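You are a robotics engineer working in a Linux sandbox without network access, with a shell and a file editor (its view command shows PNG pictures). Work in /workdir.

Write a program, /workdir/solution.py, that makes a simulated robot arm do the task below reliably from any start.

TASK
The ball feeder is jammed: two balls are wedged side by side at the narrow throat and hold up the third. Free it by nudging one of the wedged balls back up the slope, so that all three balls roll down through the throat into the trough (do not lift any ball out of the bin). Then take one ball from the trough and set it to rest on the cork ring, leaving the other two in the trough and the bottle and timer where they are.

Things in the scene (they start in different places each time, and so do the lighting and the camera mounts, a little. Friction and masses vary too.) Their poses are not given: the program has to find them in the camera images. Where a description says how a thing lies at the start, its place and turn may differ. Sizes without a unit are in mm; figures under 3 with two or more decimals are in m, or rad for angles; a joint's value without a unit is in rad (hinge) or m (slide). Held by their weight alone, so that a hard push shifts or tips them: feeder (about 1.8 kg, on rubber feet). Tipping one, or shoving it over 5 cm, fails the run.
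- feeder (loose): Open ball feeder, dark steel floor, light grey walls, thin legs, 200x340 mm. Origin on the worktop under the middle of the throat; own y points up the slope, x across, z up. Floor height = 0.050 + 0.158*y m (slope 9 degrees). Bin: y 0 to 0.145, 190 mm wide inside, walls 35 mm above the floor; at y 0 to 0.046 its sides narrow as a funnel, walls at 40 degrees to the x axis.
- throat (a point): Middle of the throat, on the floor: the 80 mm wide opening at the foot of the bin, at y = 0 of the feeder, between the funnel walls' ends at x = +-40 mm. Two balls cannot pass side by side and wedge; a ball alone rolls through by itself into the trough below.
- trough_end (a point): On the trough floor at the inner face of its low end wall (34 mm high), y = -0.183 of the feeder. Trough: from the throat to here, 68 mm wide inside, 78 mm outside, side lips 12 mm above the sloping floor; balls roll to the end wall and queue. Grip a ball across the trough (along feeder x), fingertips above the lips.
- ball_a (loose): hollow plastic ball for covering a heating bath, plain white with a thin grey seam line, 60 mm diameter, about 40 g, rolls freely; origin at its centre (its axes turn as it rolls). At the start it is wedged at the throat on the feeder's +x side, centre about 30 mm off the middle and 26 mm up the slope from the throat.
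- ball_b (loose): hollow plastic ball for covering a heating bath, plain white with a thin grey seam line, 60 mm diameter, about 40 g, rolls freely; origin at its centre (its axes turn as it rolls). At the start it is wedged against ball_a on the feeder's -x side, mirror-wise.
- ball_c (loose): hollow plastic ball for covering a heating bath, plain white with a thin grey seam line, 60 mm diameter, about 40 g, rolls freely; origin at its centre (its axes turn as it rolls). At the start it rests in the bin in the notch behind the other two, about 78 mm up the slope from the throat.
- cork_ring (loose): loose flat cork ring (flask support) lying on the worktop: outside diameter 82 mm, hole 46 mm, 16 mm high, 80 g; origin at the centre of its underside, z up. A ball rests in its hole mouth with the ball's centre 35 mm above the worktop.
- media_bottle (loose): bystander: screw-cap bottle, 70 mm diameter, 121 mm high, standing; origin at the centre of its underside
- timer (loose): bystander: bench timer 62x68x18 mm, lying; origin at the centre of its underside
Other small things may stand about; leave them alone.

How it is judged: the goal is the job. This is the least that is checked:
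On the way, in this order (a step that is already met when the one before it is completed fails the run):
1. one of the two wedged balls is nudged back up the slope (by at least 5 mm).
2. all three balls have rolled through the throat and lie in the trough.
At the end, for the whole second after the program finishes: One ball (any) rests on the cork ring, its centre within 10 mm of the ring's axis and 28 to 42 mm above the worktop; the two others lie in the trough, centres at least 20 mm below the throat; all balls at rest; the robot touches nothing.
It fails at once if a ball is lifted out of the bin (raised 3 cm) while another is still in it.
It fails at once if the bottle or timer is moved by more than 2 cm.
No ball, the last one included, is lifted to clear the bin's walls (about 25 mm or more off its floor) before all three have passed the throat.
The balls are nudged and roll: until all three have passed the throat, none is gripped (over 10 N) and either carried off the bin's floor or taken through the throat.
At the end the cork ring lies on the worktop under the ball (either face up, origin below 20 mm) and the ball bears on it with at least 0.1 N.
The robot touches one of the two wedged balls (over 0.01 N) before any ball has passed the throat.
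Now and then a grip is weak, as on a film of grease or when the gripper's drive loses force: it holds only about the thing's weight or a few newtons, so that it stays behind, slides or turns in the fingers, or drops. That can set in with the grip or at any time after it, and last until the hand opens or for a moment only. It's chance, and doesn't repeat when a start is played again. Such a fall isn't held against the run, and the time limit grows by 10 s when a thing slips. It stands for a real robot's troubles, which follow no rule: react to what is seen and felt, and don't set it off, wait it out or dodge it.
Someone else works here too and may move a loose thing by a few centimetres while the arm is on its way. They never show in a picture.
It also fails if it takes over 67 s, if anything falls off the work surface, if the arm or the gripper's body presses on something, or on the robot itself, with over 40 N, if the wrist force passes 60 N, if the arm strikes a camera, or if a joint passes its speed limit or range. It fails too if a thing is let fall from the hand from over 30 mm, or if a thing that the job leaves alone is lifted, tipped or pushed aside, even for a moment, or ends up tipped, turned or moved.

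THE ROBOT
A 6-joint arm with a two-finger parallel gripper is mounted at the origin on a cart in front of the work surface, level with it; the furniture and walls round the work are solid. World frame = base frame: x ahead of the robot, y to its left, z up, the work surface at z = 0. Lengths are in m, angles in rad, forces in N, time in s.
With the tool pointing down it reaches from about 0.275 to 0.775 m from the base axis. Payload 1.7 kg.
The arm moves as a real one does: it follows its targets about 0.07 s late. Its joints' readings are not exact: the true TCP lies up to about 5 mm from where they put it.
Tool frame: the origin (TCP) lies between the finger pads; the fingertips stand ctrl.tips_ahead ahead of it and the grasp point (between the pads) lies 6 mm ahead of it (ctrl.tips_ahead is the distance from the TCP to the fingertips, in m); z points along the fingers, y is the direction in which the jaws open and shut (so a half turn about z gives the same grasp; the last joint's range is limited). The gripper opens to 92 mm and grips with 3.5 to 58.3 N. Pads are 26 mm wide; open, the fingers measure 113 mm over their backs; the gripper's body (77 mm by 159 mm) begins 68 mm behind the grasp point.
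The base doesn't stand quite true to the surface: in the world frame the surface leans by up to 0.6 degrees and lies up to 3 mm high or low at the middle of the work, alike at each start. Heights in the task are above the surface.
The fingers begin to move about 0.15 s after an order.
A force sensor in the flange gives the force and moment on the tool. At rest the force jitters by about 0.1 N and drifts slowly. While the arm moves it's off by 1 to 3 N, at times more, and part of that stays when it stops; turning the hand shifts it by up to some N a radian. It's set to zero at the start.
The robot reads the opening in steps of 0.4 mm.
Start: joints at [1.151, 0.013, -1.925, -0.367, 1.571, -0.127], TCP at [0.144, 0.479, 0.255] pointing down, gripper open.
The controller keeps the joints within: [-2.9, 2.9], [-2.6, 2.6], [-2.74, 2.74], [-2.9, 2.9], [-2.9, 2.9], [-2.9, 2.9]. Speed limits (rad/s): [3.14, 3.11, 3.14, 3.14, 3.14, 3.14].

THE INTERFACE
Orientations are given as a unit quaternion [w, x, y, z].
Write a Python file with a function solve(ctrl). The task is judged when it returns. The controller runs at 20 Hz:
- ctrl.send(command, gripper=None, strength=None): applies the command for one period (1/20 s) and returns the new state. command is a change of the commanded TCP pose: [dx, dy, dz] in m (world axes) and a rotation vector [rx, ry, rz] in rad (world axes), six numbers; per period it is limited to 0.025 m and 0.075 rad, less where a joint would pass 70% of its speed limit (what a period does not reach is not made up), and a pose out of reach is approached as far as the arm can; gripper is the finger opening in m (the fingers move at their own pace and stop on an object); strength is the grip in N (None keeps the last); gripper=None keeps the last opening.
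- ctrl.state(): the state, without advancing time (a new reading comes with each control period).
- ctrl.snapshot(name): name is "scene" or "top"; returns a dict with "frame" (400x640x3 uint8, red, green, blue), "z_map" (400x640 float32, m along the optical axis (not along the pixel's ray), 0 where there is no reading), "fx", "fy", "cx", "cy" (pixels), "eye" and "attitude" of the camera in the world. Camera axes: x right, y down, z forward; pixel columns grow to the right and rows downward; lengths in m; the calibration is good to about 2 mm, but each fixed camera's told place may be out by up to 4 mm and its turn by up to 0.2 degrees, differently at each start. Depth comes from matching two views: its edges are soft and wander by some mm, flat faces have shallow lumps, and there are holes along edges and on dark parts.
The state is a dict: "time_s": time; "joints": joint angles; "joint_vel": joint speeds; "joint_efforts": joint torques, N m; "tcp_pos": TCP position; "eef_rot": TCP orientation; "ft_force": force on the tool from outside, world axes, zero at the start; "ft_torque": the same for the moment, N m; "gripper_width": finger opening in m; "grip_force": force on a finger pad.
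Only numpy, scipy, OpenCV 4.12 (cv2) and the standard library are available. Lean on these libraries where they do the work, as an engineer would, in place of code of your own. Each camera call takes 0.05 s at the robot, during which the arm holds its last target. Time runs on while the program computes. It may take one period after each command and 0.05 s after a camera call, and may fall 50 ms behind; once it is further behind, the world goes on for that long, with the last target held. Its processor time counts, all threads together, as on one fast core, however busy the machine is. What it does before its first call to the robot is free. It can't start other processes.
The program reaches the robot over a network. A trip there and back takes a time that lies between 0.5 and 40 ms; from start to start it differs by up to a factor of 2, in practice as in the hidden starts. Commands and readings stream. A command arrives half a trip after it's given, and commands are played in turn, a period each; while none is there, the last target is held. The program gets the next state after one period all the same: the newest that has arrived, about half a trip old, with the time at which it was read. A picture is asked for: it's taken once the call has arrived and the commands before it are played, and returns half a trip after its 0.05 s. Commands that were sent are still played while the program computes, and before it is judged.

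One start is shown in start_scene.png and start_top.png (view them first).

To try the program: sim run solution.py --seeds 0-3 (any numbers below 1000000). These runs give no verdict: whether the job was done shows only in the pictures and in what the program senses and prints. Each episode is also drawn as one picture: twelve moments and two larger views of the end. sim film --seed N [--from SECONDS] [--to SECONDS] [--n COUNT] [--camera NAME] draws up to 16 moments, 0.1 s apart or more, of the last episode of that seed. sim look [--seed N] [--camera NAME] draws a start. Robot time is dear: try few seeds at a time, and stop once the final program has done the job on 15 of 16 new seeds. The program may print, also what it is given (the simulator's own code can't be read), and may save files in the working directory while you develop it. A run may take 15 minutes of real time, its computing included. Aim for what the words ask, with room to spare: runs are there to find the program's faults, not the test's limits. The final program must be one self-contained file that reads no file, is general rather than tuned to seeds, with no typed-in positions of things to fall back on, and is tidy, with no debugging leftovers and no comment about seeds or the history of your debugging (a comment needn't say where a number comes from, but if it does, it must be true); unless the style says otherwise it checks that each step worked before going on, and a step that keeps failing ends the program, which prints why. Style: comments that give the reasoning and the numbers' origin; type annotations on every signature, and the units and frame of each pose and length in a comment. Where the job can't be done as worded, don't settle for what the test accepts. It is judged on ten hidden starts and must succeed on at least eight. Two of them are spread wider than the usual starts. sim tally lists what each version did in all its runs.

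View /workdir/start_scene.png

View /workdir/start_top.png

```bash
cd /workdir; ls -la; sim --help; sim run --help; sim look --help; sim film --help; python3 -V; nproc
```

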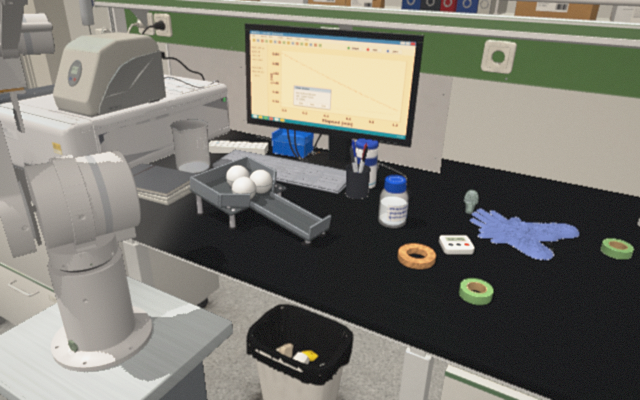

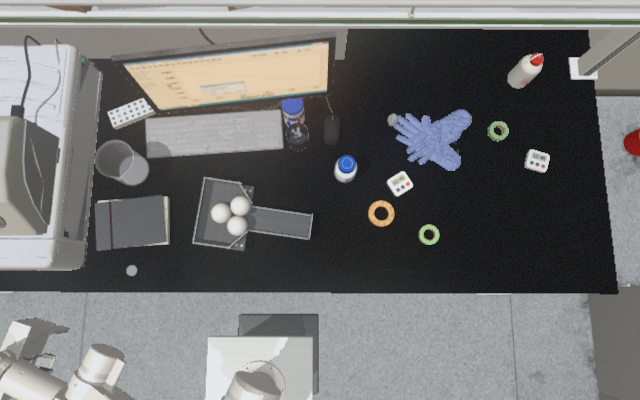

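```text
total 816
drwxr-xr-x  3 agent agent   4096 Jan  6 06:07 .
drwxr-xr-x 23 root  root    4096 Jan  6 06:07 ..
drwxr-xr-x  2 agent agent   4096 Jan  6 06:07 pics
-rw-r--r--  1 agent agent 411879 Jan  1  1970 start_scene.png
-rw-r--r--  1 agent agent 409527 Jan  1  1970 start_top.png
usage: sim [-h] {run,look,film,tally} ...

positional arguments:
  {run,look,film,tally}

options:
  -h, --help            show this help message and exit
usage: sim run [-h] [--seeds SEEDS] [--film] program

positional arguments:
  program

options:
  -h, --help     show this help message and exit
  --seeds SEEDS
  --film
usage: sim look [-h] [--seed SEED] [--camera CAMERA]

options:
  -h, --help       show this help message and exit
  --seed SEED
  --camera CAMERA
usage: sim film [-h] [--seed SEED] [--from START] [--to STOP] [--n N]
                [--camera CAMERA]

options:
  -h, --help       show this help message and exit
  --seed SEED
  --from START
  --to STOP
  --n N
  --camera CAMERA
Python 3.13.15
4
```

```bash
cd /workdir; mkdir -p dev data; cat > dev/cap.py <<'E'
import numpy as np, pickle, time
def solve(ctrl):
    s=ctrl.state(); print(s, ctrl.tips_ahead, [a for a in dir(ctrl) if not a.startswith('_')])
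    d={'top':[ctrl.snapshot('top') for _ in range(3)],'scene':[ctrl.snapshot('scene') for _ in range(3)],'state':s}
    for n in('top','scene'): print({k:v for k,v in d[n][0].items() if k not in('frame','z_map')})
    pickle.dump(d,open('/workdir/data/cap_%d.pkl'%int(time.time()*1000),'wb'))
E
sim run dev/cap.py --seeds 0-7; ls data pics
```

```text
seed 0: ran (1.64 s)
  peaks (forces smoothed over 0.04 s; joint_speed as a share of its limit): {'wrist_N': 0.04, 'joint_speed': 0.0}
  printed:
    {'time_s': 0.0, 'joints': array([ 1.15118766,  0.01329166, -1.92598696, -0.36719801,  1.57079977,
           -0.12682605]), 'joint_vel': array([ 0.00027774, -0.00029004, -0.00092058,  0.00026839, -0.00050778,
           -0.00021897]), 'joint_efforts': array([ 8.11861472e-02, -1.73496625e+01,  1.54854569e+01, -3.18763556e+00,
           -3.25558049e-03,  8.46206939e-03]), 'tcp_pos': array([0.14421309, 0.47850175, 0.25496638]), 'eef_rot': array([ 3.13197308e-04,  8.02688299e-01,  5.96398426e-01, -5.60583535e-04]), 'ft_force': array([0., 0., 0.]), 'ft_torque': array([-4.78163545e-05, -6.72791384e-04,  4.06978505e-04]), 'grip_force': 0.0, 'gripper_width': 0.091854} 0.017 ['IKError', 'send', 'snapshot', 'state', 'tips_ahead']
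    {'fx': 442.5652527719283, 'fy': 442.5652527719283, 'cx': 316.2655737919955, 'cy': 201.08870081432116, 'eye': array([ 0.33376783, -0.13986824,  1.381666  ]), 'attitude': array([-0.05777579,  0.7061773 , -0.70356003,  0.05457896])}
    {'fx': 480.23173213425116, 'fy': 480.23173213425116, 'cx': 320.446319785002, 'cy': 208.36216704717202, 'eye': array([-0.35799644, -0.64196684,  0.54591685]), 'attitude': array([-0.46668234,  0.71758931, -0.4431551 ,  0.26624563])}
seed 1: ran (1.64 s)
  peaks (forces smoothed over 0.04 s; joint_speed as a share of its limit): {'wrist_N': 0.04, 'joint_speed': 0.0}
  printed:
    {'time_s': 0.0, 'joints': array([ 1.1511998 ,  0.01330278, -1.92600389, -0.36721009,  1.5708032 ,
           -0.12679394]), 'joint_vel': array([-0.00031661,  0.00012894, -0.00079381,  0.00059033,  0.00114611,
            0.00053096]), 'joint_efforts': array([  0.08573663, -17.37717926,  15.49584264,  -3.18451926,
             0.01993265,   0.0196095 ]), 'tcp_pos': array([0.14420543, 0.47850108, 0.25495494]), 'eef_rot': array([ 3.15629240e-04,  8.02694252e-01,  5.96390406e-01, -5.68378912e-04]), 'ft_force': array([0., 0., 0.]), 'ft_torque': array([0.00779803, 0.00519839, 0.00293839]), 'grip_force': 0.0, 'gripper_width': 0.091854} 0.017 ['IKError', 'send', 'snapshot', 'state', 'tips_ahead']
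    {'fx': 442.5652527719283, 'fy': 442.5652527719283, 'cx': 316.2655737919955, 'cy': 201.08870081432116, 'eye': array([ 0.33603341, -0.15129469,  1.37870778]), 'attitude': array([ 0.04738596, -0.69866284,  0.71229823, -0.04749784])}
    {'fx': 480.23173213425116, 'fy': 480.23173213425116, 'cx': 320.446319785002, 'cy': 208.36216704717202, 'eye': array([-0.34271585, -0.62419677,  0.55070004]), 'attitude': array([-0.46366885,  0.72292208, -0.4333146 ,  0.273191  ])}
seed 2: ran (1.67 s)
  peaks (forces smoothed over 0.04 s; joint_speed as a share of its limit): {'wrist_N': 0.04, 'joint_speed': 0.0}
  printed:
    {'time_s': 0.0, 'joints': array([ 1.15121614,  0.0133032 , -1.92599608, -0.36719914,  1.57078999,
           -0.1267842 ]), 'joint_vel': array([-0.00042379, -0.00040768,  0.00048669,  0.0009362 ,  0.00072965,
           -0.00085095]), 'joint_efforts': array([ 8.12615306e-02, -1.73956763e+01,  1.54846368e+01, -3.18805388e+00,
           -1.35151608e-03, -1.50471469e-02]), 'tcp_pos': array([0.1442002 , 0.47850253, 0.2549564 ]), 'eef_rot': array([ 3.22266081e-04,  8.02692280e-01,  5.96393058e-01, -5.66689280e-04]), 'ft_force': array([0., 0., 0.]), 'ft_torque': array([-0.00011971,  0.00113288,  0.0008543 ]), 'grip_force': 0.0, 'gripper_width': 0.091854} 0.017 ['IKError', 'send', 'snapshot', 'state', 'tips_ahead']
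    {'fx': 442.5652527719283, 'fy': 442.5652527719283, 'cx': 316.2655737919955, 'cy': 201.08870081432116, 'eye': array([ 0.32040864, -0.15803622,  1.40521487]), 'attitude': array([ 0.05823248, -0.6944167 ,  0.71543995, -0.05039946])}
    {'fx': 480.23173213425116, 'fy': 480.23173213425116, 'cx': 320.446319785002, 'cy': 208.36216704717202, 'eye': array([-0.36207749, -0.64394718,  0.55645737]), 'attitude': array([-0.45918533,  0.72585223, -0.43273596,  0.2739105 ])}
seed 3: ran (1.64 s)
  peaks (forces smoothed over 0.04 s; joint_speed as a share of its limit): {'wrist_N': 0.04, 'joint_speed': 0.0}
  printed:
    {'time_s': 0.0, 'joints': array([ 1.15120437,  0.01330102, -1.92600821, -0.36720052,  1.57081954,
           -0.12680033]), 'joint_vel': array([-5.65334253e-04,  4.06857642e-04,  3.41879248e-05,  1.10728908e-03,
            3.90756127e-05, -6.49115844e-04]), 'joint_efforts': array([ 6.36985353e-02, -1.74267532e+01,  1.54799094e+01, -3.16451179e+00,
            8.55065696e-03, -2.94082722e-03]), 'tcp_pos': array([0.14419878, 0.47850005, 0.25495179]), 'eef_rot': array([ 3.11477349e-04,  8.02690982e-01,  5.96394799e-01, -5.77666754e-04]), 'ft_force': array([0., 0., 0.]), 'ft_torque': array([-0.00613896,  0.00096153,  0.00467988]), 'grip_force': 0.0, 'gripper_width': 0.091854} 0.017 ['IKError', 'send', 'snapshot', 'state', 'tips_ahead']
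    {'fx': 442.5652527719283, 'fy': 442.5652527719283, 'cx': 316.2655737919955, 'cy': 201.08870081432116, 'eye': array([ 0.33591661, -0.15855669,  1.40063383]), 'attitude': array([ 0.05398252, -0.70062067,  0.70999632, -0.0460629 ])}
    {'fx': 480.23173213425116, 'fy': 480.23173213425116, 'cx': 320.446319785002, 'cy': 208.36216704717202, 'eye': array([-0.35319783, -0.63275001,  0.56069776]), 'attitude': array([-0.46148483,  0.7328449 , -0.41649796,  0.27658552])}
seed 4: ran (1.65 s)
  peaks (forces smoothed over 0.04 s; joint_speed as a share of its limit): {'wrist_N': 0.04, 'joint_speed': 0.0}
  printed:
    {'time_s': 0.0, 'joints': array([ 1.15120266,  0.0133033 , -1.92599951, -0.36719078,  1.57080574,
           -0.12680116]), 'joint_vel': array([-2.45985095e-04,  1.80950524e-04, -3.04338887e-04,  2.42453253e-04,
           -1.87826612e-04, -1.45248115e-05]), 'joint_efforts': array([ 7.76019796e-02, -1.74119577e+01,  1.54798154e+01, -3.17973239e+00,
           -2.01178623e-02, -1.14145592e-02]), 'tcp_pos': array([0.14420252, 0.47849933, 0.254953  ]), 'eef_rot': array([ 3.18307608e-04,  8.02691240e-01,  5.96394450e-01, -5.75729293e-04]), 'ft_force': array([0., 0., 0.]), 'ft_torque': array([ 0.001089  , -0.0020368 ,  0.00953122]), 'grip_force': 0.0, 'gripper_width': 0.091854} 0.017 ['IKError', 'send', 'snapshot', 'state', 'tips_ahead']
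    {'fx': 442.5652527719283, 'fy': 442.5652527719283, 'cx': 316.2655737919955, 'cy': 201.08870081432116, 'eye': array([ 0.33782698, -0.15278109,  1.37617954]), 'attitude': array([ 0.05677934, -0.693616  ,  0.71584964, -0.05685281])}
    {'fx': 480.23173213425116, 'fy': 480.23173213425116, 'cx': 320.446319785002, 'cy': 208.36216704717202, 'eye': array([-0.34654892, -0.62139819,  0.57056379]), 'attitude': array([-0.45110275,  0.72859504, -0.4377272 ,  0.27212216])}
seed 5: ran (1.64 s)
  peaks (forces smoothed over 0.04 s; joint_speed as a share of its limit): {'wrist_N': 0.04, 'joint_speed': 0.0}
  printed:
    {'time_s': 0.0, 'joints': array([ 1.15120528,  0.01329042, -1.92600266, -0.36721903,  1.57080804,
           -0.12681642]), 'joint_vel': array([ 8.14961275e-05,  8.84502496e-04, -4.78891359e-04, -1.41017965e-04,
            4.73758400e-04, -2.32485215e-04]), 'joint_efforts': array([ 7.96776097e-02, -1.74504172e+01,  1.54587974e+01, -3.17006063e+00,
           -2.57498877e-02,  9.83782143e-03]), 'tcp_pos': array([0.14420283, 0.47850438, 0.25496345]), 'eef_rot': array([ 3.07994993e-04,  8.02685920e-01,  5.96401631e-01, -5.59748922e-04]), 'ft_force': array([0., 0., 0.]), 'ft_torque': array([-0.00917276, -0.00322616, -0.00078256]), 'grip_force': 0.0, 'gripper_width': 0.091854} 0.017 ['IKError', 'send', 'snapshot', 'state', 'tips_ahead']
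    {'fx': 442.5652527719283, 'fy': 442.5652527719283, 'cx': 316.2655737919955, 'cy': 201.08870081432116, 'eye': array([ 0.31145937, -0.15242577,  1.40546117]), 'attitude': array([ 0.06007428, -0.69801132,  0.71126558, -0.05720613])}
    {'fx': 480.23173213425116, 'fy': 480.23173213425116, 'cx': 320.446319785002, 'cy': 208.36216704717202, 'eye': array([-0.35205996, -0.61558569,  0.54822021]), 'attitude': array([-0.47178195,  0.71311836, -0.43746038,  0.27841051])}
seed 6: ran (1.67 s)
  peaks (forces smoothed over 0.04 s; joint_speed as a share of its limit): {'wrist_N': 0.04, 'joint_speed': 0.0}
  printed:
    {'time_s': 0.0, 'joints': array([ 1.15118657,  0.01328843, -1.9260031 , -0.36720573,  1.57078596,
           -0.12678629]), 'joint_vel': array([-6.16682119e-04,  7.18444504e-04,  3.44697603e-06,  1.74590433e-04,
           -6.64830155e-05,  4.95958874e-05]), 'joint_efforts': array([ 7.10768363e-02, -1.74141725e+01,  1.54832484e+01, -3.16006764e+00,
            1.87310440e-02,  9.45166531e-03]), 'tcp_pos': array([0.14421478, 0.47849718, 0.25496158]), 'eef_rot': array([ 3.20502414e-04,  8.02700476e-01,  5.96382033e-01, -5.59457094e-04]), 'ft_force': array([0., 0., 0.]), 'ft_torque': array([ 0.00113455, -0.00613856,  0.00423276]), 'grip_force': 0.0, 'gripper_width': 0.091854} 0.017 ['IKError', 'send', 'snapshot', 'state', 'tips_ahead']
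    {'fx': 442.5652527719283, 'fy': 442.5652527719283, 'cx': 316.2655737919955, 'cy': 201.08870081432116, 'eye': array([ 0.32012688, -0.17164494,  1.40485   ]), 'attitude': array([-0.05697958,  0.71290034, -0.69719027,  0.04951927])}
    {'fx': 480.23173213425116, 'fy': 480.23173213425116, 'cx': 320.446319785002, 'cy': 208.36216704717202, 'eye': array([-0.34087997, -0.61594669,  0.57181349]), 'attitude': array([-0.46247349,  0.71964286, -0.44246349,  0.26918115])}
seed 7: ran (1.66 s)
  peaks (forces smoothed over 0.04 s; joint_speed as a share of its limit): {'wrist_N': 0.04, 'joint_speed': 0.0}
  printed:
    {'time_s': 0.0, 'joints': array([ 1.15119102,  0.01330371, -1.92600569, -0.3672237 ,  1.57080583,
           -0.12681249]), 'joint_vel': array([-4.94781214e-04,  9.89274075e-06, -1.44590012e-05,  7.03501316e-04,
            9.21539137e-04, -7.15784591e-04]), 'joint_efforts': array([  0.0770571 , -17.39051377,  15.46624015,  -3.14005561,
            -0.01743037,  -0.02911394]), 'tcp_pos': array([0.14421004, 0.47850208, 0.25495631]), 'eef_rot': array([ 3.11809650e-04,  8.02691343e-01,  5.96394327e-01, -5.64287222e-04]), 'ft_force': array([0., 0., 0.]), 'ft_torque': array([ 0.00723383, -0.00252141, -0.00667902]), 'grip_force': 0.0, 'gripper_width': 0.091854} 0.017 ['IKError', 'send', 'snapshot', 'state', 'tips_ahead']
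    {'fx': 442.5652527719283, 'fy': 442.5652527719283, 'cx': 316.2655737919955, 'cy': 201.08870081432116, 'eye': array([ 0.33787648, -0.14128755,  1.37498625]), 'attitude': array([ 0.04251611, -0.69990614,  0.71072682, -0.05649031])}
    {'fx': 480.23173213425116, 'fy': 480.23173213425116, 'cx': 320.446319785002, 'cy': 208.36216704717202, 'eye': array([-0.37138186, -0.63693792,  0.54408916]), 'attitude': array([-0.47249801,  0.70957225, -0.44039404,  0.28161311])}
8 run
data:
cap_1799215663168.pkl
cap_1799215663447.pkl
cap_1799215663466.pkl
cap_1799215663702.pkl
cap_1799215684070.pkl
cap_1799215684338.pkl
cap_1799215684816.pkl
cap_1799215685077.pkl

pics:
```

```bash
cd /workdir; cat > dev/v.py <<'E'
import pickle,glob,numpy as np,cv2
fs=sorted(glob.glob('data/cap_*.pkl'))
D=[pickle.load(open(f,'rb')) for f in fs]
for n in ('top','scene'):
    ims=[d[n][0]['frame'][...,::-1] for d in D]
    cv2.imwrite(f'dev/{n}.png',np.vstack([np.hstack(ims[i:i+2]) for i in range(0,8,2)]))
print([d['top'][0]['eye'] for d in D])
print(np.abs(D[0]['top'][0]['z_map']-D[0]['top'][1]['z_map']).mean(),np.abs(D[0]['top'][0]['frame'].astype(int)-D[0]['top'][1]['frame']).mean())
E
python3 dev/v.py; python3 -c "import matplotlib"; sim tally
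```

View /workdir/dev/top.png

View /workdir/dev/scene.png

```text
[array([ 0.33591661, -0.15855669,  1.40063383]), array([ 0.33376783, -0.13986824,  1.381666  ]), array([ 0.33603341, -0.15129469,  1.37870778]), array([ 0.32040864, -0.15803622,  1.40521487]), array([ 0.31145937, -0.15242577,  1.40546117]), array([ 0.33782698, -0.15278109,  1.37617954]), array([ 0.32012688, -0.17164494,  1.40485   ]), array([ 0.33787648, -0.14128755,  1.37498625])]
0.20872234 2.72691015625
version 1, dev/cap.py: 8 runs, on seeds 0-7; peak wrist force 0 N, highest fall 0 mm, largest shift of a thing to be left alone 0 mm
The program as it stands hasn't run.
Traceback (most recent call last):
  File "<string>", line 1, in <module>
    import matplotlib
ModuleNotFoundError: No module named 'matplotlib'
```

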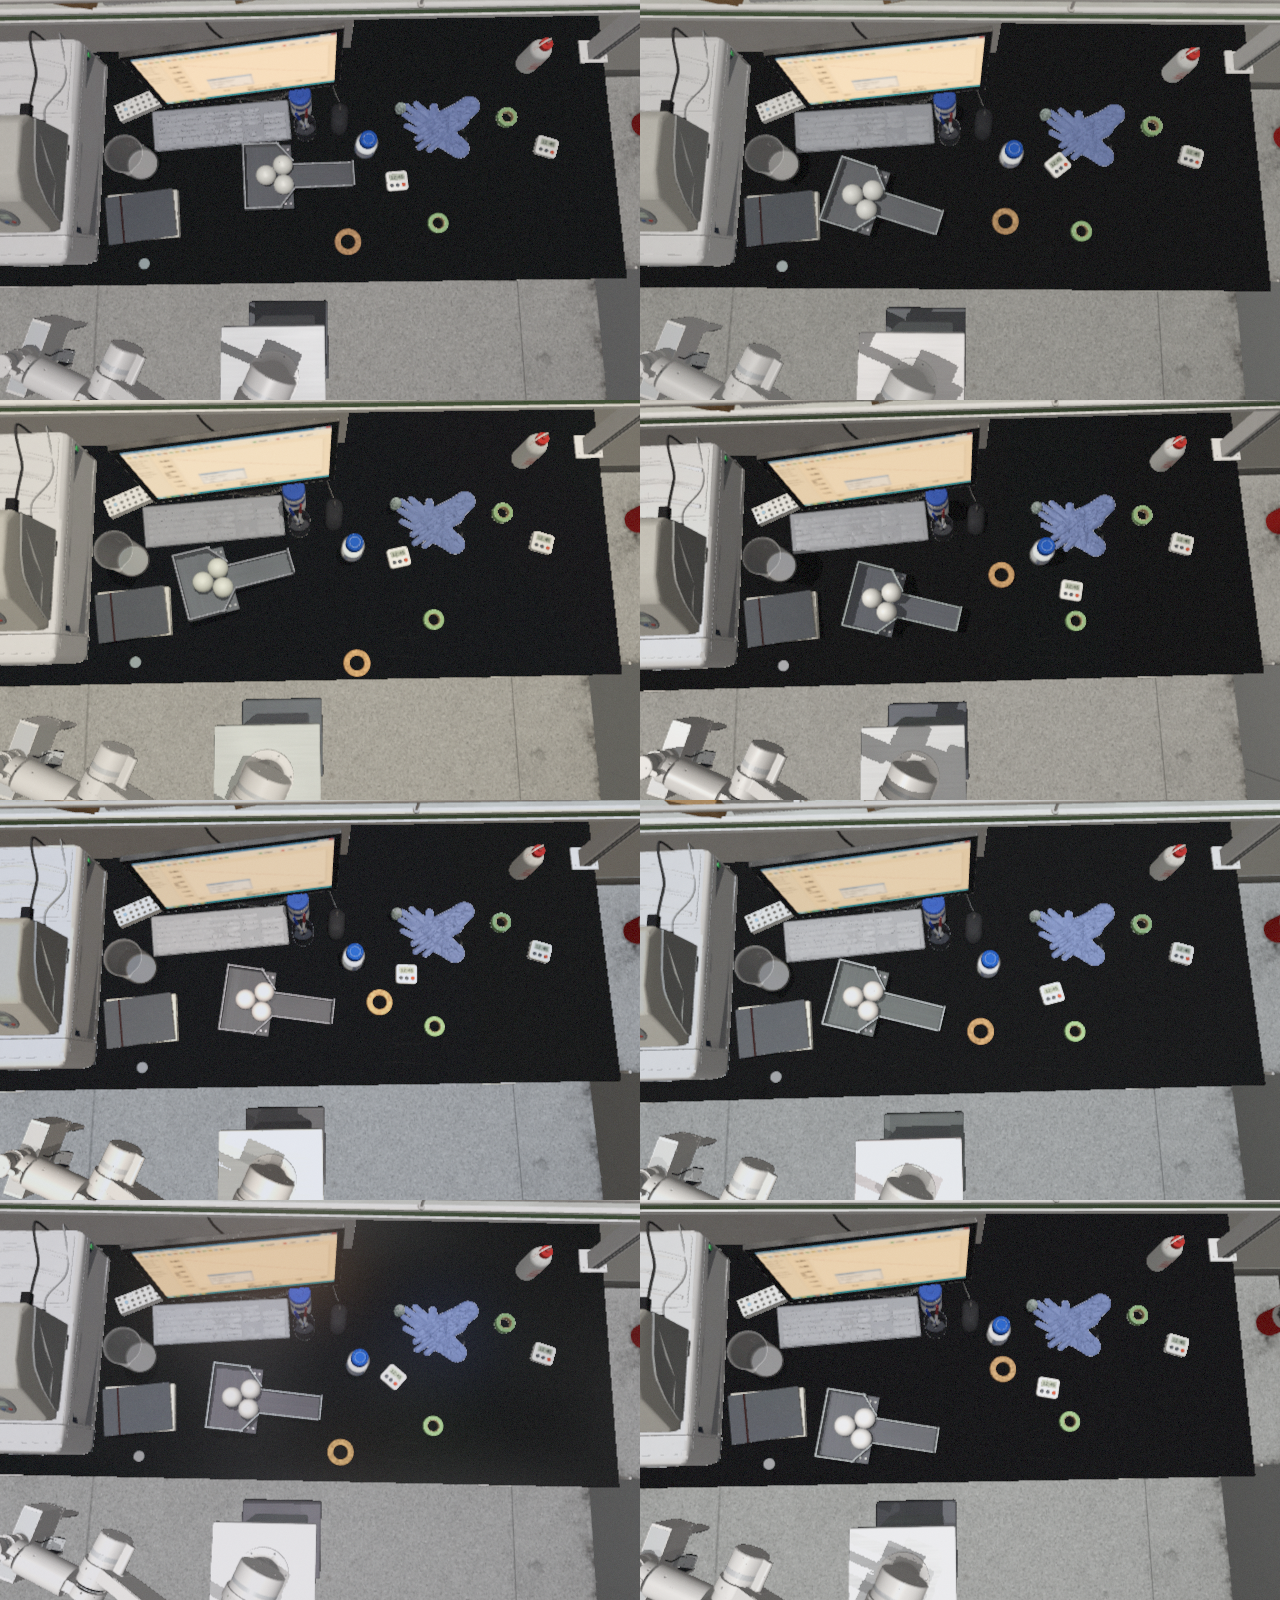

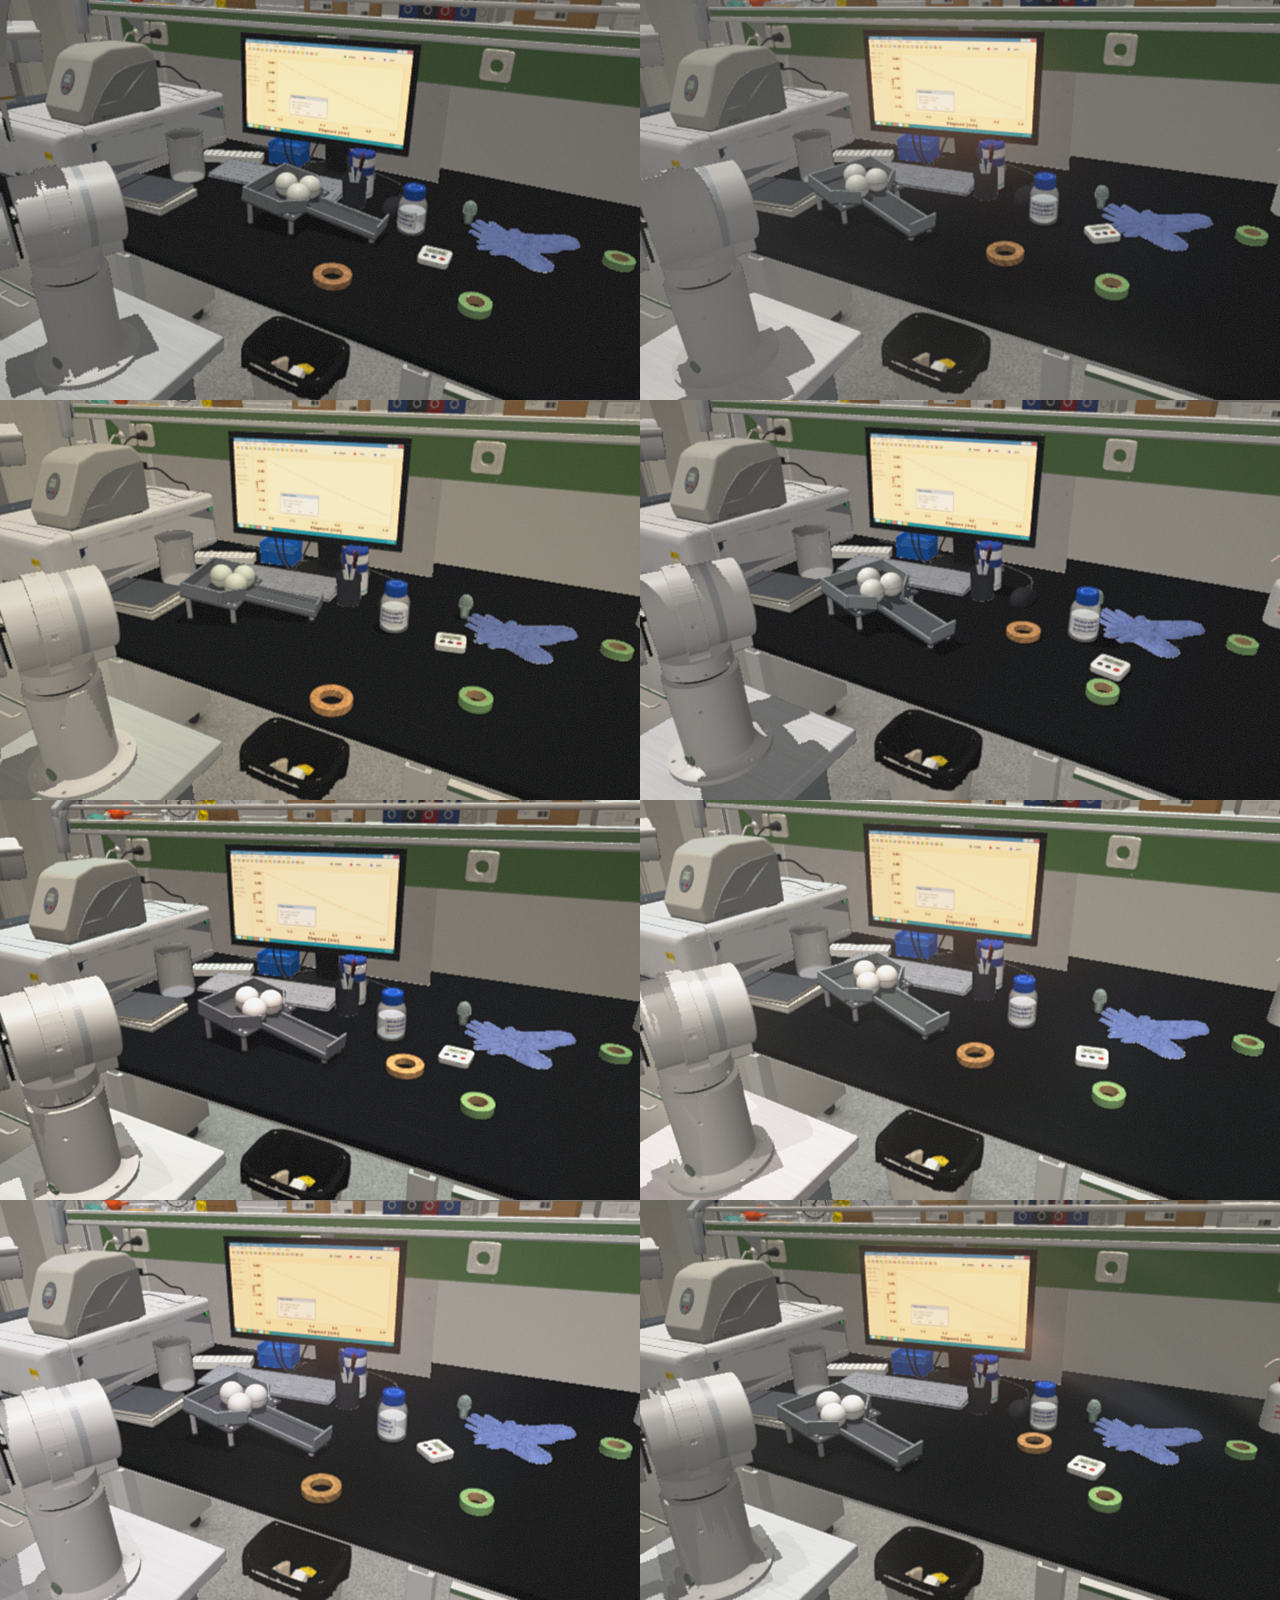

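```bash
cd /workdir; cat > dev/v2.py <<'E'
import pickle,glob,numpy as np,cv2
from scipy.spatial.transform import Rotation as R
fs=sorted(glob.glob('data/cap_*.pkl'))
D=[pickle.load(open(f,'rb')) for f in fs]
def cloud(s):
    z=s['z_map'];v,u=np.indices(z.shape)
    p=np.stack([(u-s['cx'])/s['fx']*z,(v-s['cy'])/s['fy']*z,z],-1)
    return p@R.from_quat(s['attitude'],scalar_first=True).as_matrix().T+s['eye']
rows=[]
for i,n,box in((1,'top',(170,130,400,260)),(1,'scene',(160,150,390,280)),(3,'top',(190,130,420,260))):
    s=D[i][n][0];P=cloud(s);x0,y0,x1,y1=box
    h=cv2.applyColorMap(np.clip((P[...,2]+.01)/.14*255,0,255).astype(np.uint8),cv2.COLORMAP_TURBO);h[s['z_map']==0]=0
    rows.append(np.hstack([cv2.resize(a[y0:y1,x0:x1],None,fx=4,fy=4,interpolation=cv2.INTER_NEAREST) for a in(s['frame'][...,::-1],h)]))
cv2.imwrite('dev/z.png',np.vstack(rows))
s=D[1]['top'][0];P=cloud(s)
m=(s['z_map']>0)
H=np.zeros((500,800),np.float32)
p=P[m];s2=D[1]['scene'][0];p=np.vstack([p,cloud(s2)[s2['z_map']>0]])
r=((1.1-p[:,0])*400).astype(int);c=((1-p[:,1])*400).astype(int);k=(r>=0)&(r<500)&(c>=0)&(c<800)
np.maximum.at(H,(r[k],c[k]),p[k,2]+.02)
im=cv2.applyColorMap(np.clip(H/.5*255,0,255).astype(np.uint8),cv2.COLORMAP_TURBO)
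for x in np.arange(0,1.1,.2): cv2.line(im,(0,int((1.1-x)*400)),(800,int((1.1-x)*400)),(255,255,255));cv2.putText(im,'%.1f'%x,(0,int((1.1-x)*400)),0,.5,(255,255,255))
for x in np.arange(-.8,1,.2): cv2.line(im,(int((1-x)*400),0),(int((1-x)*400),500),(255,255,255));cv2.putText(im,'%.1f'%x,(int((1-x)*400),490),0,.5,(255,255,255))
cv2.imwrite('dev/h.png',cv2.resize(im,None,fx=1.5,fy=1.5))
E
python3 dev/v2.py
```

View /workdir/dev/z.png

View /workdir/dev/h.png

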